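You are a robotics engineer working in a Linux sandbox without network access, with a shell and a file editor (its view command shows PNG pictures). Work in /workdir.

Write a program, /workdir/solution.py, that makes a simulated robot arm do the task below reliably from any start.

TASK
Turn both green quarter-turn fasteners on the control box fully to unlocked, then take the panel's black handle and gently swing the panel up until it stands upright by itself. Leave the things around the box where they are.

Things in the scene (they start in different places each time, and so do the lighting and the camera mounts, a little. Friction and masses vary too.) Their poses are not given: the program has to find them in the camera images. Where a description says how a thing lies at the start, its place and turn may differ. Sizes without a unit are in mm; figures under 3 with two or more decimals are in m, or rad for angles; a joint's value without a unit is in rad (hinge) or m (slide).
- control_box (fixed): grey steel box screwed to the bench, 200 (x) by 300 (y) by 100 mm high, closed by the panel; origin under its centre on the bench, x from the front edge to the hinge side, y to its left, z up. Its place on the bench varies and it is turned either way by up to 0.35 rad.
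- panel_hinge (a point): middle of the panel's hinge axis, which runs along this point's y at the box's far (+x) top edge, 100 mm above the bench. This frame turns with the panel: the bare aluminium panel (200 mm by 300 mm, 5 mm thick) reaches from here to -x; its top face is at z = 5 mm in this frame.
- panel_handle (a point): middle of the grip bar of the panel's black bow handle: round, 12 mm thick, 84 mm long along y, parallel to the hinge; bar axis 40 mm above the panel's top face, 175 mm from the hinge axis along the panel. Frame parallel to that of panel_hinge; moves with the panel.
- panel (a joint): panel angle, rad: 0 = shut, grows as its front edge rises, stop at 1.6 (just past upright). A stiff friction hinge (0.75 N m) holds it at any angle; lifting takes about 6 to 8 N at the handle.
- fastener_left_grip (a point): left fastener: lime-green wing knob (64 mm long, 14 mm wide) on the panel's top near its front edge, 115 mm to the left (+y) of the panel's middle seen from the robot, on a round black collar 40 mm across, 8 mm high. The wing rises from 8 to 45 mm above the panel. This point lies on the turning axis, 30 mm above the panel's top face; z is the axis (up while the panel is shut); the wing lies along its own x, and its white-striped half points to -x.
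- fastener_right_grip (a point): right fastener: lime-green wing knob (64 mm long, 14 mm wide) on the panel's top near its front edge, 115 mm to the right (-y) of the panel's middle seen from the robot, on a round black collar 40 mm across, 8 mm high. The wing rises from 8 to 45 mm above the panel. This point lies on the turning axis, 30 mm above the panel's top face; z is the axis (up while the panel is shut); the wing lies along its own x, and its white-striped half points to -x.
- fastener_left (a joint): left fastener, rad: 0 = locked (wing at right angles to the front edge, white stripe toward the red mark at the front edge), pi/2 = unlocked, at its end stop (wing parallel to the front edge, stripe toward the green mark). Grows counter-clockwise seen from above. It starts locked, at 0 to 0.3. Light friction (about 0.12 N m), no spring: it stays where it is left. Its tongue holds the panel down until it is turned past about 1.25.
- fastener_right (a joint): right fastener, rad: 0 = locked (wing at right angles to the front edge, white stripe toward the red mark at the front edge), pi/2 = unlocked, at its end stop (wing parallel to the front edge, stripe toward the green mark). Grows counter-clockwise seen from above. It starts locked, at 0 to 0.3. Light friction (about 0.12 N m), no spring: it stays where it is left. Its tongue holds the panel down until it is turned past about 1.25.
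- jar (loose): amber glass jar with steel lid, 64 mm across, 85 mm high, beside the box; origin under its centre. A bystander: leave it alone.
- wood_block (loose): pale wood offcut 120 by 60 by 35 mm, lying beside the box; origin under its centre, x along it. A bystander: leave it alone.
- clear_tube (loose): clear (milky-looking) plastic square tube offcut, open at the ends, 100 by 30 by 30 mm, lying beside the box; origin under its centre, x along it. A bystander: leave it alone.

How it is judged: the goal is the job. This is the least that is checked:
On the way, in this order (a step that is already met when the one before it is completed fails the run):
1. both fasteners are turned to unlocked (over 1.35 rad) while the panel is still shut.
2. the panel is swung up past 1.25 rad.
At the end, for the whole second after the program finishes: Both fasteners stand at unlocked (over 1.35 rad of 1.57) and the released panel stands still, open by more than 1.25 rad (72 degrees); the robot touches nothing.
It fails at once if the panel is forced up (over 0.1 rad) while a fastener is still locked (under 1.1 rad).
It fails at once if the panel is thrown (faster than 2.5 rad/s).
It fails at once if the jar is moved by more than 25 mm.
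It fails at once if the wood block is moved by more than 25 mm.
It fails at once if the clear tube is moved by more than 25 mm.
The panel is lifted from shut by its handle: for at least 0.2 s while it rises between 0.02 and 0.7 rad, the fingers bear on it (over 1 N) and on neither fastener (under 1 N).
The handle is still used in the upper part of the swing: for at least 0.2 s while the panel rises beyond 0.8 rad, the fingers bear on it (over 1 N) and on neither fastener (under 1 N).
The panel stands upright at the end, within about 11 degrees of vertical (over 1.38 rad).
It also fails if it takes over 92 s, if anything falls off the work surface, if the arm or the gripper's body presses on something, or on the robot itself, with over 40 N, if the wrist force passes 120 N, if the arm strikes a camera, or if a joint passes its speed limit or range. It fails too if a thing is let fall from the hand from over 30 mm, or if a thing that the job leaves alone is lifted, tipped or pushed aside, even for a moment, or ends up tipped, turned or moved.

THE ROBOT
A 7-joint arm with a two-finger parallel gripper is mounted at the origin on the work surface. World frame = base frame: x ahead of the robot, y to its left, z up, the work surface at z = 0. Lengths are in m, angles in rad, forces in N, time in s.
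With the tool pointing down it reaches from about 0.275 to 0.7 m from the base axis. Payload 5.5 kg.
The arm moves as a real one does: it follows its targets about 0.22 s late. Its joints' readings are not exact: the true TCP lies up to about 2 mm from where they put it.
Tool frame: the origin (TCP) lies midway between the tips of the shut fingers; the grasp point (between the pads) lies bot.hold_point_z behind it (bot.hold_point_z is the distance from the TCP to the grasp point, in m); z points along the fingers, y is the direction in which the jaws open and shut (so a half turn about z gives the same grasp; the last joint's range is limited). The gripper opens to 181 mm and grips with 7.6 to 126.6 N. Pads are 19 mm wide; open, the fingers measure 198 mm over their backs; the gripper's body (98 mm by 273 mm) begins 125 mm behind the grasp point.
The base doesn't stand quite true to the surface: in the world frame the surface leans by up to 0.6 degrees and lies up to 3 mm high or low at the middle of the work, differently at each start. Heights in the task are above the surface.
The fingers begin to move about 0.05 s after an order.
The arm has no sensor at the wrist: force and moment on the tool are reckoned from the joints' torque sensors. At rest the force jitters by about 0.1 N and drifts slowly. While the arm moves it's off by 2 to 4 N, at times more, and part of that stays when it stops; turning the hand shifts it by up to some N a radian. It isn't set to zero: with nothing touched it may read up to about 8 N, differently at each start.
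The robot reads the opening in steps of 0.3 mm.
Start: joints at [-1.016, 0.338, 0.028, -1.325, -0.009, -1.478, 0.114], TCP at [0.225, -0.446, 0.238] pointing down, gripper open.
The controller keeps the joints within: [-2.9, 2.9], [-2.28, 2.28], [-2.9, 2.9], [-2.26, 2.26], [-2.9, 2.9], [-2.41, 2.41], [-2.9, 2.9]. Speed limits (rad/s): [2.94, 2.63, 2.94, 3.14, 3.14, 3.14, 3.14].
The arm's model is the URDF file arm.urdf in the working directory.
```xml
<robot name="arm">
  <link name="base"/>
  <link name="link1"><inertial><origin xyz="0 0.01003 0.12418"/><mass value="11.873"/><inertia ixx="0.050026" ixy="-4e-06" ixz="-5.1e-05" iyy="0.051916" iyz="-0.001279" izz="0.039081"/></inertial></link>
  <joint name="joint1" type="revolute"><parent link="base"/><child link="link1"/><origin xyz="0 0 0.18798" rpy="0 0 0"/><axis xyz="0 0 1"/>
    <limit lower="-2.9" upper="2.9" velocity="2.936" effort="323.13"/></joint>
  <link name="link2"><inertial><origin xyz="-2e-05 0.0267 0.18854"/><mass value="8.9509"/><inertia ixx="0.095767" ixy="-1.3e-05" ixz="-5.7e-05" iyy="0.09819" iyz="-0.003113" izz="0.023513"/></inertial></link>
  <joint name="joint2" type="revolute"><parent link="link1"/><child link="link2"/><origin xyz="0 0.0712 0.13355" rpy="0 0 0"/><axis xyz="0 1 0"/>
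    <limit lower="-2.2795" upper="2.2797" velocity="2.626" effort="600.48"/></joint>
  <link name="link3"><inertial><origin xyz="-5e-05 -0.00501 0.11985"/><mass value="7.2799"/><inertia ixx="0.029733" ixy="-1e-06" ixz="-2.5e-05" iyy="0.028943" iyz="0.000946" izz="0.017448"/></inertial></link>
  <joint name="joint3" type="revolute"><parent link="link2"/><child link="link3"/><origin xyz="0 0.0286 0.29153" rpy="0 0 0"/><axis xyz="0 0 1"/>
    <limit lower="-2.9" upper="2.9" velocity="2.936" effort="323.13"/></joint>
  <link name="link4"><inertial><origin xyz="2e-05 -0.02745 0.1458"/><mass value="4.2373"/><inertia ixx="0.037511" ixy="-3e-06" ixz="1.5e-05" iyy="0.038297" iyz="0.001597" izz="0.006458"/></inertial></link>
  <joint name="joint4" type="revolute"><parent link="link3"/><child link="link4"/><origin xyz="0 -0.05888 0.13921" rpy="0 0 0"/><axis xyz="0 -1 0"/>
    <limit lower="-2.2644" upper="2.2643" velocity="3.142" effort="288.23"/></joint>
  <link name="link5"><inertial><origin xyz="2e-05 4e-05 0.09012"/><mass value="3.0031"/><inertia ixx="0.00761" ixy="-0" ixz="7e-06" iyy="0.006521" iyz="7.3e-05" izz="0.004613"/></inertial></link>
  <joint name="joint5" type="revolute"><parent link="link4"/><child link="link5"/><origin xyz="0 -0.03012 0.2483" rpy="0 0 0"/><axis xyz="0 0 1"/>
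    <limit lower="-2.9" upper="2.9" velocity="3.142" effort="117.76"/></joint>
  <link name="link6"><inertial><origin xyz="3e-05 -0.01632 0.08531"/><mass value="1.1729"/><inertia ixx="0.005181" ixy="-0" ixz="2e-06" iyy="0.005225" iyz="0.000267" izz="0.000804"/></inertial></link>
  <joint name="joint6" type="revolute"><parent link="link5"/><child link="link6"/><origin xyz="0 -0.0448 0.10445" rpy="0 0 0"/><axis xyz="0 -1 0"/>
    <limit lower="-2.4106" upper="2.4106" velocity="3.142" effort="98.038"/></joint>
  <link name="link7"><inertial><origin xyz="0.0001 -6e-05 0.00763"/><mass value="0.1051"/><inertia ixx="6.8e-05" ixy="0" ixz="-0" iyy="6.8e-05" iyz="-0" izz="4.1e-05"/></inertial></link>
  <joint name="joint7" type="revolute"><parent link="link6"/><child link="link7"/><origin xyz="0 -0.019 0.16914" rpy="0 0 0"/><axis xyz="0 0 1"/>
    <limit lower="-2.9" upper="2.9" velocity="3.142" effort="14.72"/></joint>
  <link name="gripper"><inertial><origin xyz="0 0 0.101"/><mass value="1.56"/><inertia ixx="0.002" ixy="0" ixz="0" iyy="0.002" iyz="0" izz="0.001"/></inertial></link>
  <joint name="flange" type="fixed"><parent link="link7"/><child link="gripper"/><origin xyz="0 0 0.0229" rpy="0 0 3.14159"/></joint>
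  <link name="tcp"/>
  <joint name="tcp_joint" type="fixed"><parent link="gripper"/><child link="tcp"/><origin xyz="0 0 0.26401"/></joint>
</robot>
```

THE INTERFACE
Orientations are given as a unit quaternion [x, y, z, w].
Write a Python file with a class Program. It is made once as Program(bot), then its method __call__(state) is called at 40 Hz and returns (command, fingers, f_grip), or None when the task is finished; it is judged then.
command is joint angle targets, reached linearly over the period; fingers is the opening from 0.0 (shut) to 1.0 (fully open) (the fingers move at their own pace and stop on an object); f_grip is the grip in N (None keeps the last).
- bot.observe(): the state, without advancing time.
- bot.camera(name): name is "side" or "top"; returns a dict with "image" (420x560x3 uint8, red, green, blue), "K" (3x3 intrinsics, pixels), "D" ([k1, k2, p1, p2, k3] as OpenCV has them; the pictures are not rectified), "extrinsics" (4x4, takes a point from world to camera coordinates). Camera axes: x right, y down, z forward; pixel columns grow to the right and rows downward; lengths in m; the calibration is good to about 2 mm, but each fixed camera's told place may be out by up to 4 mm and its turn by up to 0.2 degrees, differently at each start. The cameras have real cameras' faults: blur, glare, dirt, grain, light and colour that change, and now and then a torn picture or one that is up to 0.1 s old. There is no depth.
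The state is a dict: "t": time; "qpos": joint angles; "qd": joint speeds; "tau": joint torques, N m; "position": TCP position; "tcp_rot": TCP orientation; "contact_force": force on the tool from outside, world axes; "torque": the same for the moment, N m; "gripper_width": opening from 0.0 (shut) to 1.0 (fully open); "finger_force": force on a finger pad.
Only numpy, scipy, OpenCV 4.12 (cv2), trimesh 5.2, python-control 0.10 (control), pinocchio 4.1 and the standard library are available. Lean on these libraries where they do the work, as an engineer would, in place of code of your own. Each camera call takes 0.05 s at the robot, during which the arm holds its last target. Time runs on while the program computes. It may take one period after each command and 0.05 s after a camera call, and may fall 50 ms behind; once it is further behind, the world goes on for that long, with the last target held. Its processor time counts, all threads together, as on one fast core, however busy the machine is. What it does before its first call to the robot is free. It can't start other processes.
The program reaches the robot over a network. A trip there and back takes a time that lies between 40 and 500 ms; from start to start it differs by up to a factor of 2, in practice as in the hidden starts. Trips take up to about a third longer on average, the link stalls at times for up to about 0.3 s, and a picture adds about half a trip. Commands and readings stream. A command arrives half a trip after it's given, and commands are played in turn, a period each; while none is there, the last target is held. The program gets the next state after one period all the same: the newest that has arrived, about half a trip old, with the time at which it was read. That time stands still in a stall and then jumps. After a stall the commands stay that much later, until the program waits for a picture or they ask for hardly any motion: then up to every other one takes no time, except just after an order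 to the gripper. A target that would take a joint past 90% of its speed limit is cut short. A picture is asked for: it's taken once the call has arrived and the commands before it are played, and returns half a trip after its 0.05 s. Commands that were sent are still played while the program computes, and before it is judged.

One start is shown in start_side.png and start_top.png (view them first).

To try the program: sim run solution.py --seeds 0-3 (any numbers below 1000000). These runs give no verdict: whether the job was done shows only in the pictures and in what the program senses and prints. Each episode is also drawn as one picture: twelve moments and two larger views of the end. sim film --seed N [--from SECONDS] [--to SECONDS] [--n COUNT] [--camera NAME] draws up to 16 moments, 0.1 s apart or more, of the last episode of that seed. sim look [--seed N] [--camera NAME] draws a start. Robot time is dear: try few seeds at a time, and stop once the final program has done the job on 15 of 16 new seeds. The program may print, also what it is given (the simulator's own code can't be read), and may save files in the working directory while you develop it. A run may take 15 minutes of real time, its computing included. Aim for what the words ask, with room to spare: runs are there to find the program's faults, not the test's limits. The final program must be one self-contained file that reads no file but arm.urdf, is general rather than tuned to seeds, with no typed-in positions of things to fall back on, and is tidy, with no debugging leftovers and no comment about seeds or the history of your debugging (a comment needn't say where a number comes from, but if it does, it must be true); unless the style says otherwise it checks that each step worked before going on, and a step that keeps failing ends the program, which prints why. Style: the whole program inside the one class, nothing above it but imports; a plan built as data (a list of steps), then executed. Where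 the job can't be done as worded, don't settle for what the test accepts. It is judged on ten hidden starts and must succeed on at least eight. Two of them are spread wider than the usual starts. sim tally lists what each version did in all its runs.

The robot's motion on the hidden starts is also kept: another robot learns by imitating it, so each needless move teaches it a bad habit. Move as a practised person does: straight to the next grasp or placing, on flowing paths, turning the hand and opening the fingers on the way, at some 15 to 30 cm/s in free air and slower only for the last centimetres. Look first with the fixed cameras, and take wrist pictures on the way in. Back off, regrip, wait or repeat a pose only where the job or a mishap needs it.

View /workdir/start_side.png

View /workdir/start_top.png

```bash
cd /workdir; ls -la; sim --help; sim run --help; sim look --help; sim film --help; nproc; python -V; cat arm.urdf | head -5
```

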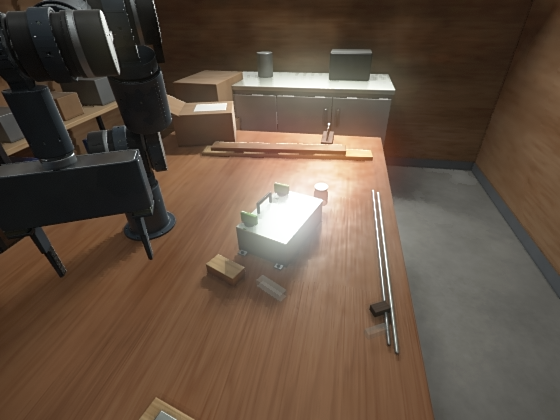

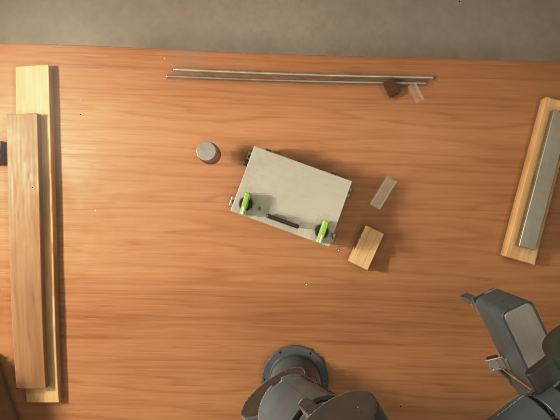

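```text
total 472
drwxr-xr-x  3 agent agent   4096 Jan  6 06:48 .
drwxr-xr-x 23 root  root    4096 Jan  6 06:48 ..
-rw-r--r--  1 agent agent   3493 Jan  1  1970 arm.urdf
drwxr-xr-x  2 agent agent   4096 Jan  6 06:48 pics
-rw-r--r--  1 agent agent 256511 Jan  1  1970 start_side.png
-rw-r--r--  1 agent agent 206540 Jan  1  1970 start_top.png
usage: sim [-h] {run,look,film,tally} ...

positional arguments:
  {run,look,film,tally}

options:
  -h, --help            show this help message and exit
usage: sim run [-h] [--seeds SEEDS] [--film] program

positional arguments:
  program

options:
  -h, --help     show this help message and exit
  --seeds SEEDS
  --film
usage: sim look [-h] [--seed SEED] [--camera CAMERA]

options:
  -h, --help       show this help message and exit
  --seed SEED
  --camera CAMERA
usage: sim film [-h] [--seed SEED] [--from START] [--to STOP] [--n N]
                [--camera CAMERA]

options:
  -h, --help       show this help message and exit
  --seed SEED
  --from START
  --to STOP
  --n N
  --camera CAMERA
4
Python 3.13.15
<robot name="arm">
  <link name="base"/>
  <link name="link1"><inertial><origin xyz="0 0.01003 0.12418"/><mass value="11.873"/><inertia ixx="0.050026" ixy="-4e-06" ixz="-5.1e-05" iyy="0.051916" iyz="-0.001279" izz="0.039081"/></inertial></link>
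  <joint name="joint1" type="revolute"><parent link="base"/><child link="link1"/><origin xyz="0 0 0.18798" rpy="0 0 0"/><axis xyz="0 0 1"/>
    <limit lower="-2.9" upper="2.9" velocity="2.936" effort="323.13"/></joint>
```

```bash
cd /workdir; mkdir -p data; cat > probe.py <<'E'
import numpy as np, pickle, time, os
class Program:
    def __init__(s,bot):
        s.bot=bot
        st=bot.observe()
        print(st, bot.hold_point_z, [a for a in dir(bot) if not a.startswith('_')])
        d={'st':st}
        for k in range(2):
          for n in ('top','side'):
            d[n+str(k)]=bot.camera(n); print(bot.observe()['t'])
        for n in ('top0','side0'): print({k:v for k,v in d[n].items() if k!='image'})
        i=len(os.listdir('data'))
        pickle.dump(d,open(f'data/{time.time():.3f}_{os.getpid()}.pk','wb'))
    def __call__(s,st): return None
E
sim run probe.py --seeds 0-1; ls data pics; sim look --seed 2; ls pics
```

```text
seed 0: ran (2.48 s)
  peaks (forces smoothed over 0.04 s; joint_speed as a share of its limit): {'wrist_N': 0.03, 'joint_speed': 0.0}
  printed:
    {'t': 0.0, 'qpos': array([-1.01622449,  0.33865701,  0.02813289, -1.32552965, -0.00920492,
           -1.47857124,  0.11415087]), 'qd': array([-7.09458008e-04, -2.53180272e-04, -7.90618139e-04,  3.69811299e-04,
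            5.48332882e-04,  4.58635500e-04, -7.99044862e-05]), 'tau': array([ -1.30753989, -55.60390547,  -4.27739283,  26.48917032,
            -2.47254507,   0.09230412,   0.10624121]), 'position': array([ 0.22537694, -0.44598176,  0.23806114]), 'tcp_rot': array([ 8.51744064e-01, -5.23957797e-01, -4.31589464e-04, -3.01304907e-04]), 'contact_force': array([ 1.58296334,  1.17357048, -1.84651286]), 'torque': array([ 0.17961594, -0.18273453,  0.03718393]), 'finger_force': 0.0, 'gripper_width': 1.0001382437513824} 0.0115 ['MotionError', 'camera', 'hold_point_z', 'observe']
    0.2083
    0.525
    0.8167
    1.1
    {'K': array([[415.0125,   0.    , 285.3625],
           [  0.    , 415.0125, 185.525 ],
           [  0.    ,   0.    ,   1.    ]]), 'D': array([ 0.16, -0.22,  0.  ,  0.  ,  0.  ]), 'extrinsics': array([[ 0.01253183, -0.99990209, -0.00622602,  0.04780777],
           [-0.99732889, -0.01205101, -0.07204064,  0.58305634],
           [ 0.07195856,  0.0071122 , -0.99738227,  1.25233239],
           [ 0.        ,  0.        ,  0.        ,  1.        ]])}
    {'K': array([[304.75666667,   0.        , 287.935     ],
           [  0.        , 304.75666667, 209.08583333],
           [  0.        ,   0.        ,   1.        ]]), 'D': array([0., 0., 0., 0., 0.]), 'extrinsics': array([[ 0.98699074,  0.16046297, -0.01004608, -0.57801959],
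           [ 0.07998159, -0.54424169, -0.83510714,  0.07454157],
           [-0.13947126,  0.82343951, -0.54999559,  1.25122839],
           [ 0.        ,  0.        ,  0.        ,  1.        ]])}
seed 1: ran (2.28 s)
  peaks (forces smoothed over 0.04 s; joint_speed as a share of its limit): {'wrist_N': 0.03, 'joint_speed': 0.0}
  printed:
    {'t': 0.0, 'qpos': array([-1.0161979 ,  0.33868773,  0.02808084, -1.32556191, -0.00919862,
           -1.47848449,  0.11408634]), 'qd': array([-5.85389749e-04, -1.13234022e-04,  5.76371769e-04,  2.50368221e-04,
            6.37275635e-04,  8.60838477e-04,  1.69461743e-05]), 'tau': array([ 1.05820853e+00, -5.52459075e+01, -2.54671294e+00,  2.55781630e+01,
           -1.30443703e+00, -3.20048318e-01, -6.37313362e-04]), 'position': array([ 0.22537731, -0.44599946,  0.23803656]), 'tcp_rot': array([ 8.51755000e-01, -5.23940031e-01, -4.23165887e-04, -2.91794696e-04]), 'contact_force': array([-0.3415621 , -2.45128847, -0.51210021]), 'torque': array([-0.01708719,  0.00689487, -0.06133977]), 'finger_force': 0.0, 'gripper_width': 1.0001382437513824} 0.0115 ['MotionError', 'camera', 'hold_point_z', 'observe']
    0.1917
    0.425
    0.675
    0.9083
    {'K': array([[415.0125,   0.    , 285.3625],
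           [  0.    , 415.0125, 185.525 ],
           [  0.    ,   0.    ,   1.    ]]), 'D': array([ 0.16, -0.22,  0.  ,  0.  ,  0.  ]), 'extrinsics': array([[ 0.01445043, -0.99955462,  0.02611009,  0.03319692],
           [-0.99768423, -0.01614928, -0.066071  ,  0.58704223],
           [ 0.06646323, -0.02509487, -0.99747325,  1.23792296],
           [ 0.        ,  0.        ,  0.        ,  1.        ]])}
    {'K': array([[304.75666667,   0.        , 287.935     ],
           [  0.        , 304.75666667, 209.08583333],
           [  0.        ,   0.        ,   1.        ]]), 'D': array([0., 0., 0., 0., 0.]), 'extrinsics': array([[ 0.98074444,  0.19477961, -0.0141864 , -0.56201626],
           [ 0.09314296, -0.53036077, -0.84263981,  0.07954111],
           [-0.17165296,  0.82509294, -0.53829072,  1.26826645],
           [ 0.        ,  0.        ,  0.        ,  1.        ]])}
2 run
data:
1799218149.248_917.pk
1799218149.457_916.pk

pics:
picture: /workdir/pics/look_1.png
look_1.png
```

View /workdir/pics/look_1.png

```bash
cd /workdir; sed -i '/print(/d' probe.py; sed -i "s/d\[n+str(k)\]=.*//" probe.py; cat > probe.py <<'E'
import pickle, time, os
class Program:
    def __init__(s,bot):
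        d={'st':bot.observe()}
        for k in range(2):
          for n in ('top','side'):
            d[n+str(k)]=bot.camera(n)
        f=f'data/{time.time():.3f}_{os.getpid()}.pk'
        pickle.dump(d,open(f,'wb')); print(f, bot.observe()['t'])
    def __call__(s,st): return None
E
sim run probe.py --seeds 2-13 | grep -E 'seed|data'; ls pics
```

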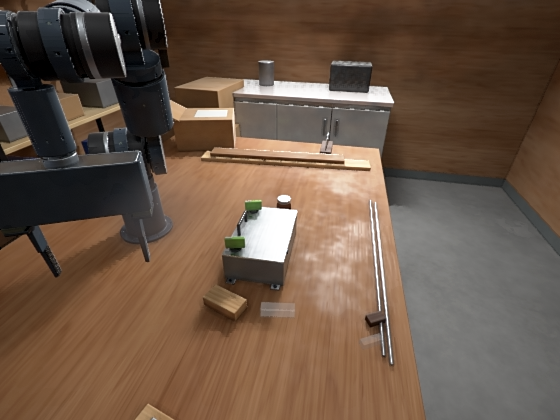

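```text
seed 2: ran (2.24 s)
    data/1799218164.418_1458.pk 0.875
seed 3: ran (2.27 s)
    data/1799218165.026_1459.pk 0.9
seed 4: ran (2.71 s)
    data/1799218165.526_1460.pk 1.3083
seed 5: ran (2.25 s)
    data/1799218165.464_1467.pk 0.875
seed 6: ran (2.83 s)
    data/1799218168.075_2383.pk 1.4417
seed 7: ran (2.7 s)
    data/1799218169.076_2572.pk 1.275
seed 8: ran (2.83 s)
    data/1799218169.612_2575.pk 1.4167
seed 9: ran (2.32 s)
    data/1799218169.651_2579.pk 0.95
seed 10: ran (2.34 s)
    data/1799218172.552_3327.pk 0.9083
seed 11: ran (2.7 s)
    data/1799218173.006_3584.pk 1.3083
seed 12: ran (2.29 s)
    data/1799218173.370_3588.pk 0.9333
seed 13: ran (2.64 s)
    data/1799218173.722_3590.pk 1.2583
look_1.png
```

```bash
cd /workdir; cat > mont.py <<'E'
import pickle,glob,cv2,numpy as np
fs=sorted(glob.glob('data/*.pk'),key=lambda f:int(f.split('_')[1][:-3]))
D=[pickle.load(open(f,'rb')) for f in fs]
for n,(x0,y0,w,h,s) in {'top':(170,100,240,180,2),'side':(180,150,200,150,2.4)}.items():
    T=[cv2.resize(d[n+'0']['image'][y0:y0+h,x0:x0+w,::-1],None,fx=s,fy=s,interpolation=cv2.INTER_CUBIC) for d in D]
    while len(T)%4:T.append(T[0]*0)
    cv2.imwrite(f'pics/m_{n}.png',np.vstack([np.hstack(T[i:i+4]) for i in range(0,len(T),4)]))
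for d in D:
    for n in('top0','side0'):
        print(np.linalg.inv(d[n]['extrinsics'])[:3,3].round(3),end=' ')
    print()
E
python mont.py
```

View /workdir/pics/m_top.png

View /workdir/pics/m_side.png

```text
[0.491 0.046 1.291] [ 0.739 -0.897  0.745] 
[0.503 0.074 1.273] [ 0.761 -0.895  0.742] 
[0.486 0.037 1.27 ] [ 0.738 -0.891  0.744] 
[0.505 0.038 1.301] [ 0.749 -0.886  0.736] 
[0.516 0.046 1.3  ] [ 0.736 -0.882  0.745] 
[0.495 0.042 1.303] [ 0.747 -0.902  0.751] 
[0.497 0.055 1.272] [ 0.746 -0.872  0.732] 
[0.472 0.043 1.281] [ 0.729 -0.906  0.734] 
[0.496 0.069 1.305] [ 0.767 -0.873  0.741] 
[0.513 0.051 1.288] [ 0.737 -0.87   0.748] 
[0.496 0.042 1.295] [ 0.755 -0.874  0.736] 
[0.499 0.059 1.303] [ 0.752 -0.904  0.751] 
[0.492 0.073 1.278] [ 0.752 -0.87   0.767] 
[0.523 0.059 1.3  ] [ 0.767 -0.894  0.747]
```

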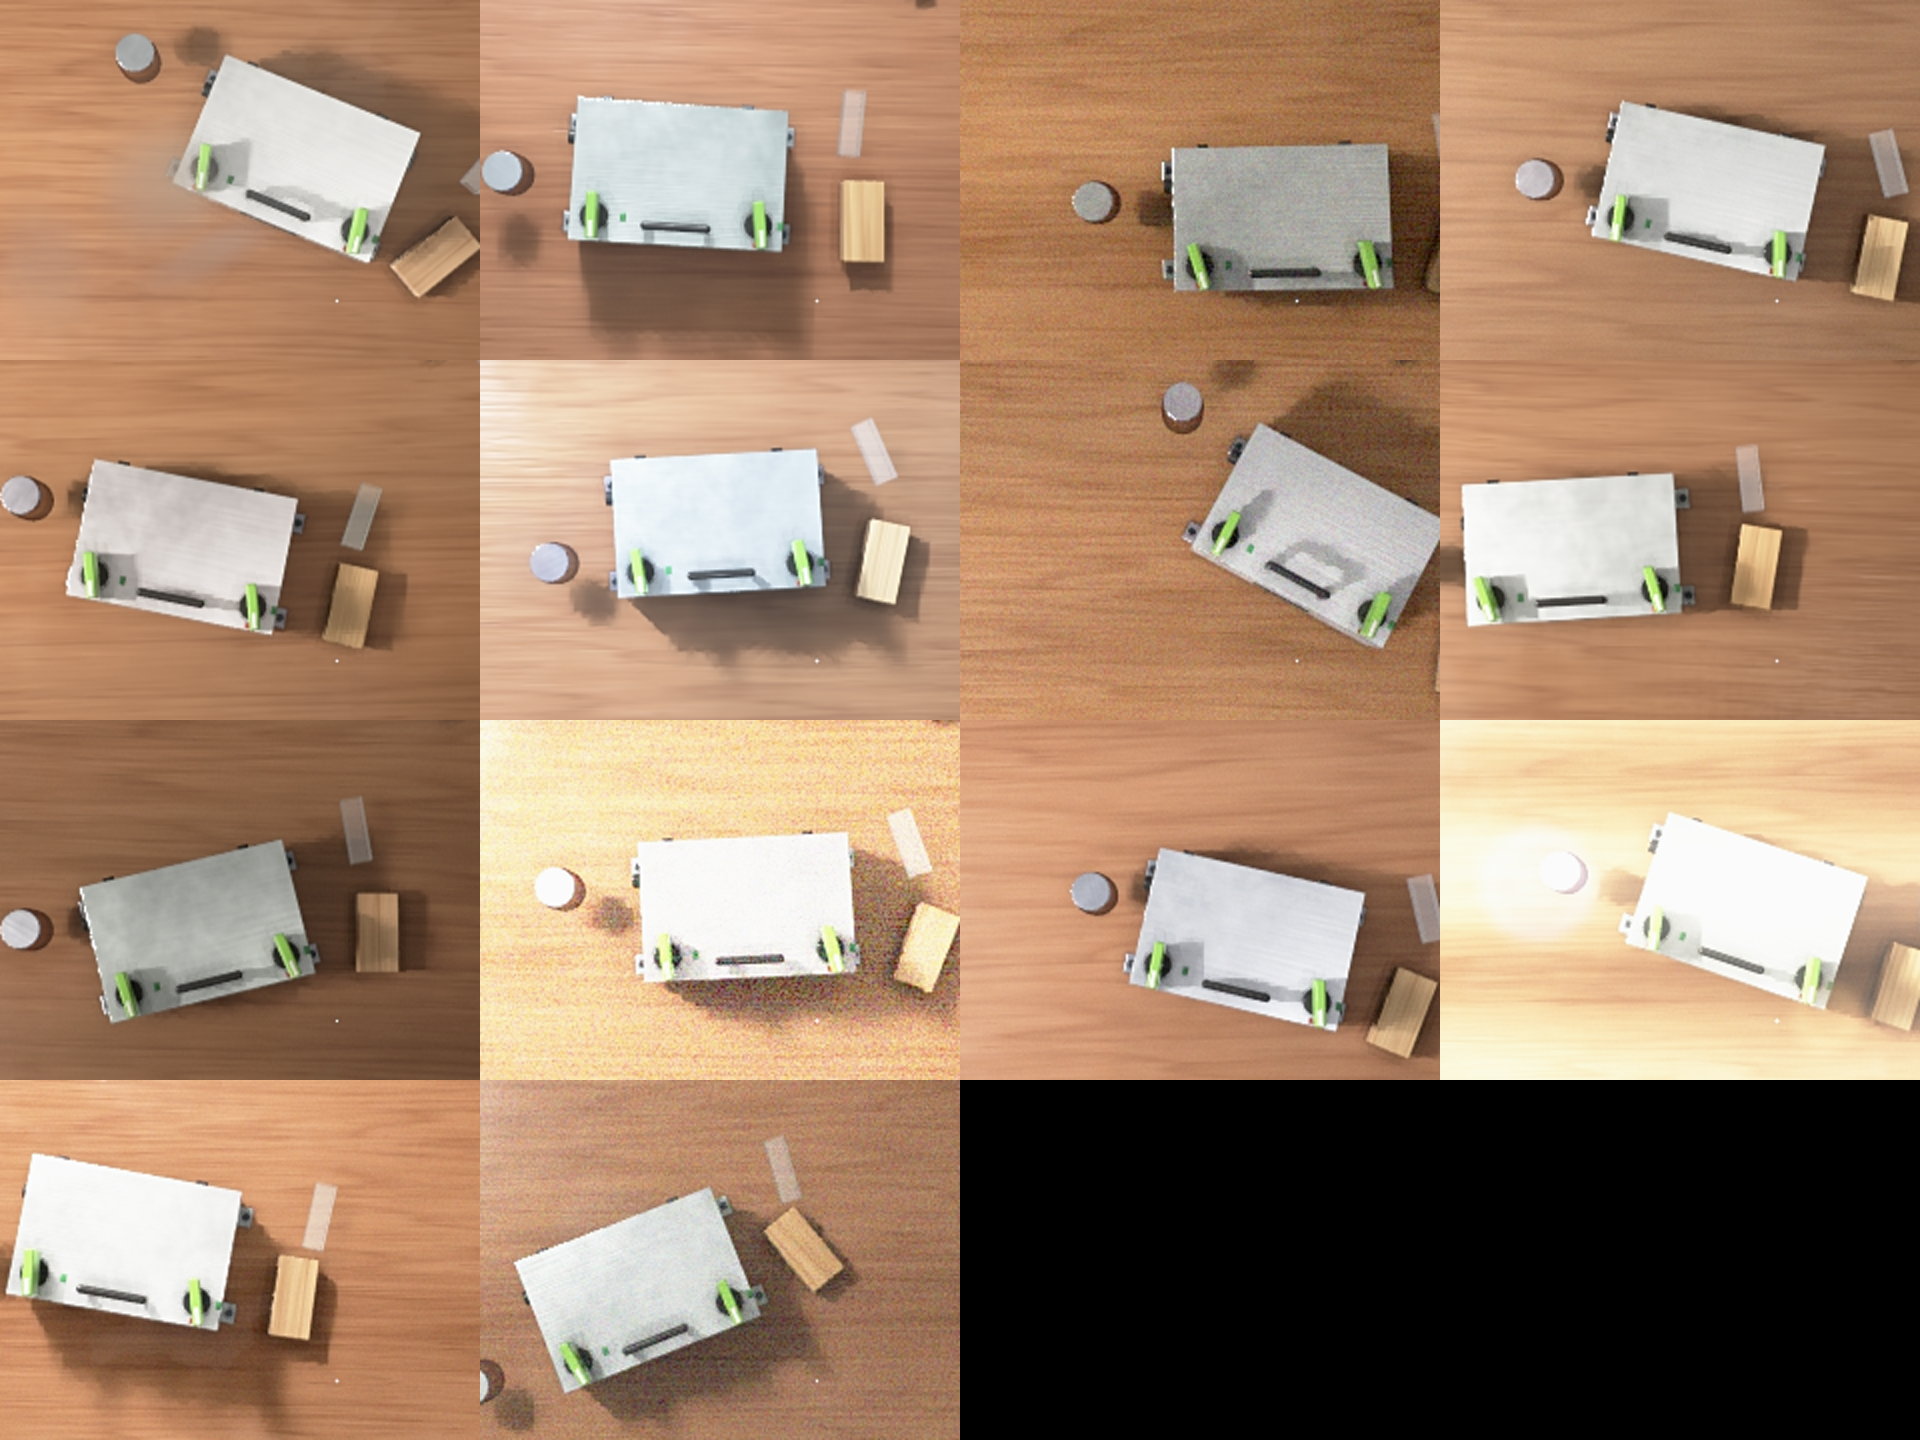

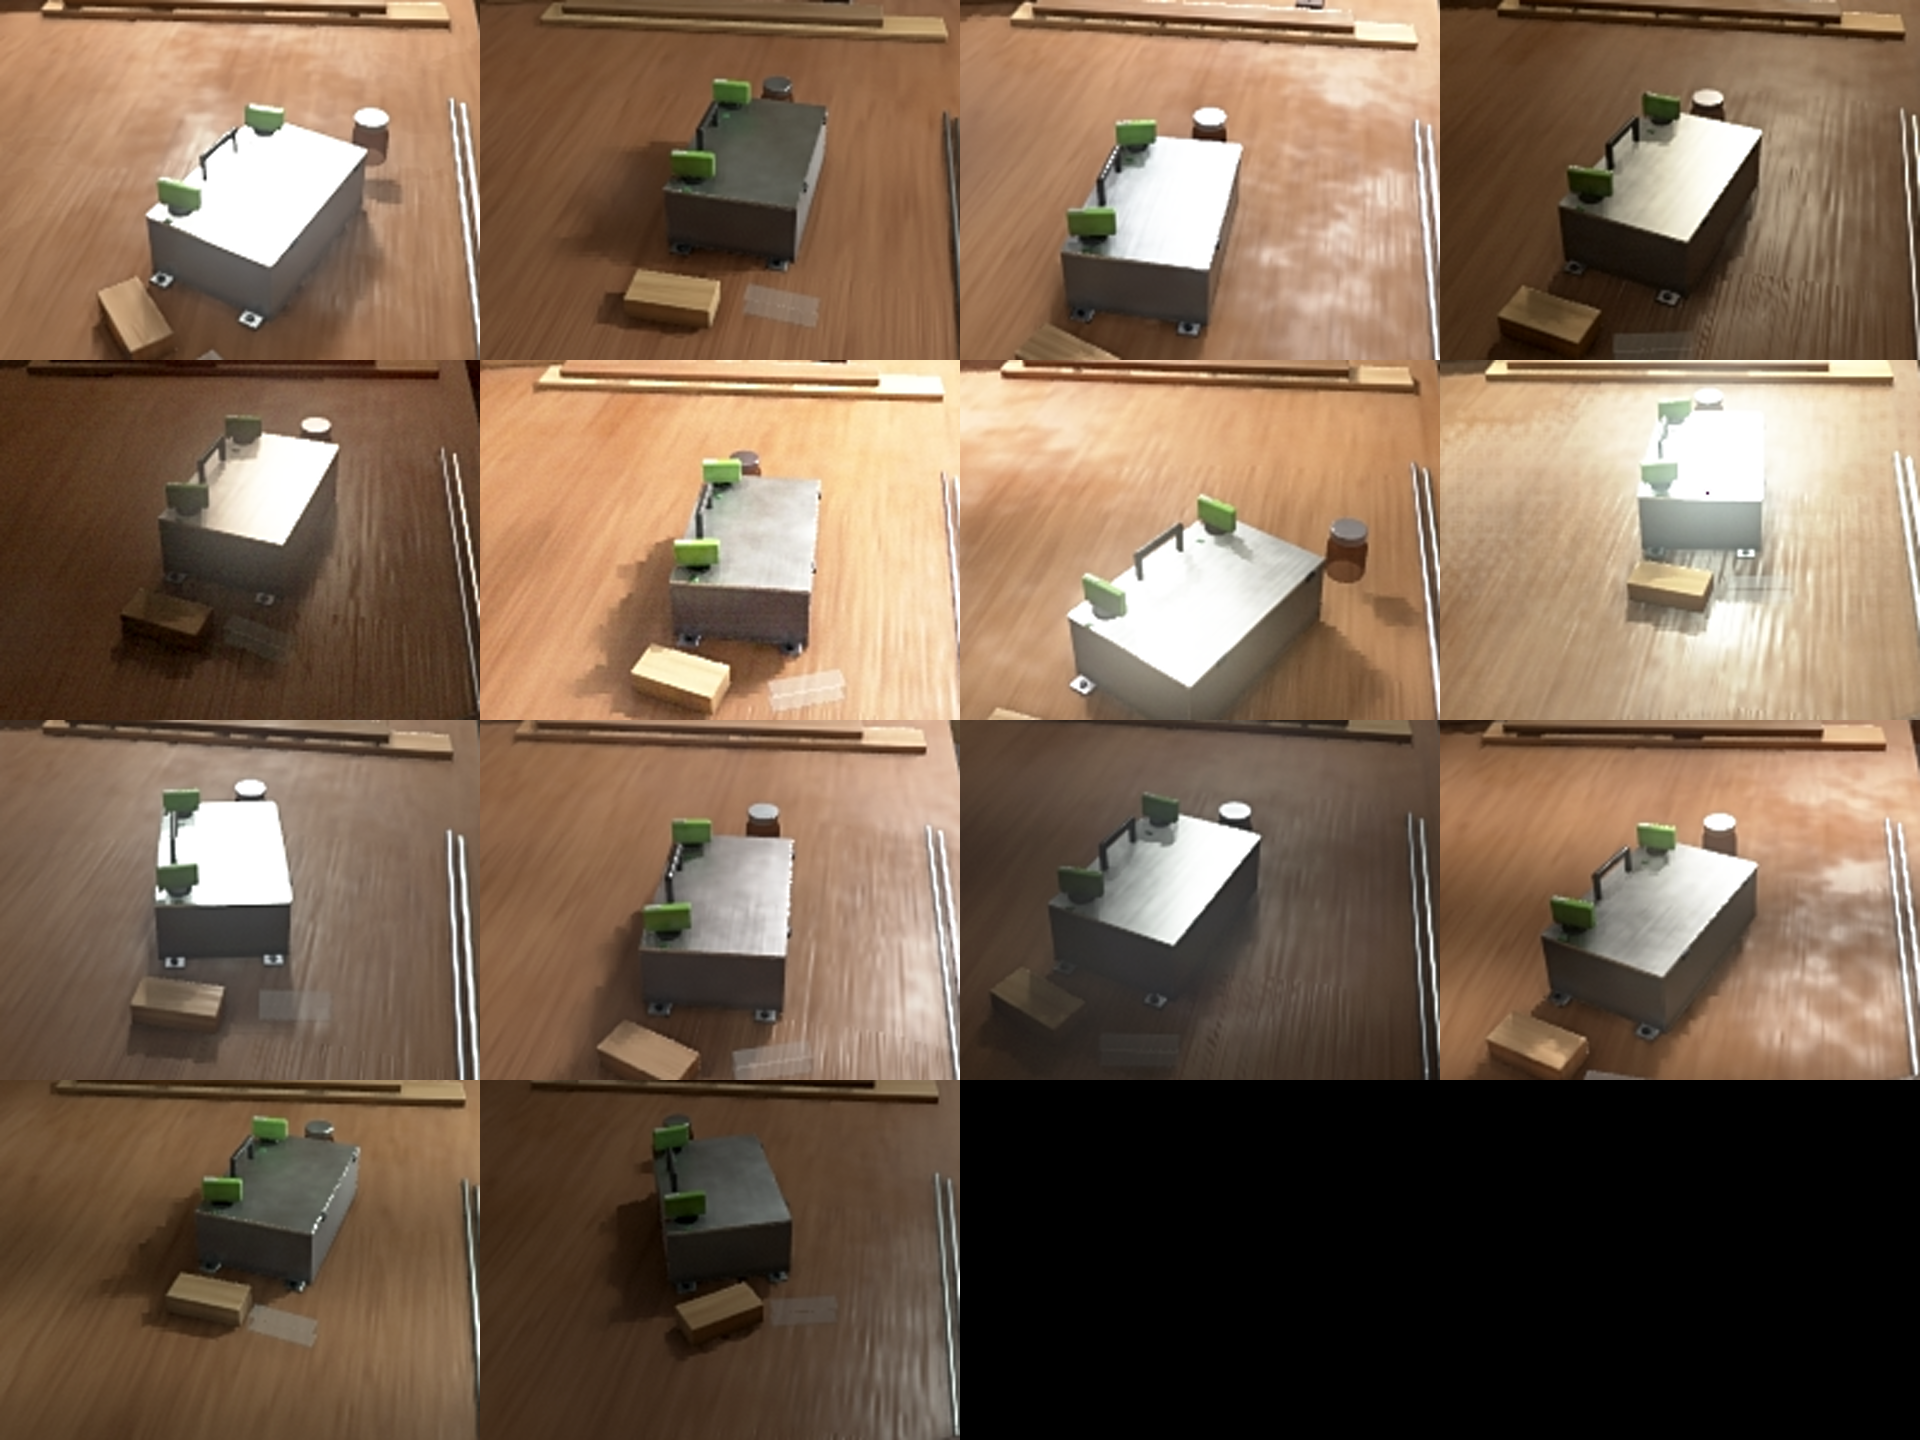

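```bash
cd /workdir; cat > z.py <<'E'
import pickle,glob,cv2,numpy as np
fs=sorted(glob.glob('data/*.pk'),key=lambda f:int(f.split('_')[1][:-3]))
D=[pickle.load(open(f,'rb')) for f in fs]
r=lambda a,s:cv2.resize(np.ascontiguousarray(a[...,::-1]),None,fx=s,fy=s,interpolation=cv2.INTER_CUBIC)
a=r(D[1]['top0']['image'][180:235,205:325],12)
b=r(D[5]['side0']['image'][130:290,0:180],4)
c=r(D[5]['top0']['image'][260:420,380:560],4)
cv2.imwrite('pics/z.png',np.vstack([a,np.hstack([b,c])]))
T=[]
for d in D:
  for n,(x0,y0,w,h) in (('top0',(160,130,240,150)),('side0',(180,150,200,150))):
    im=d[n]['image'][y0:y0+h,x0:x0+w].astype(float)
    g=np.minimum(im[...,1]-im[...,0],im[...,1]-im[...,2])
    T.append(np.clip(g*3+80,0,255).astype('uint8'))
cv2.imwrite('pics/g.png',cv2.resize(np.vstack([np.hstack(T[i:i+4]) for i in range(0,28,4)]),None,fx=1.6,fy=1.6))
E
python z.py
```

View /workdir/pics/z.png

View /workdir/pics/g.png

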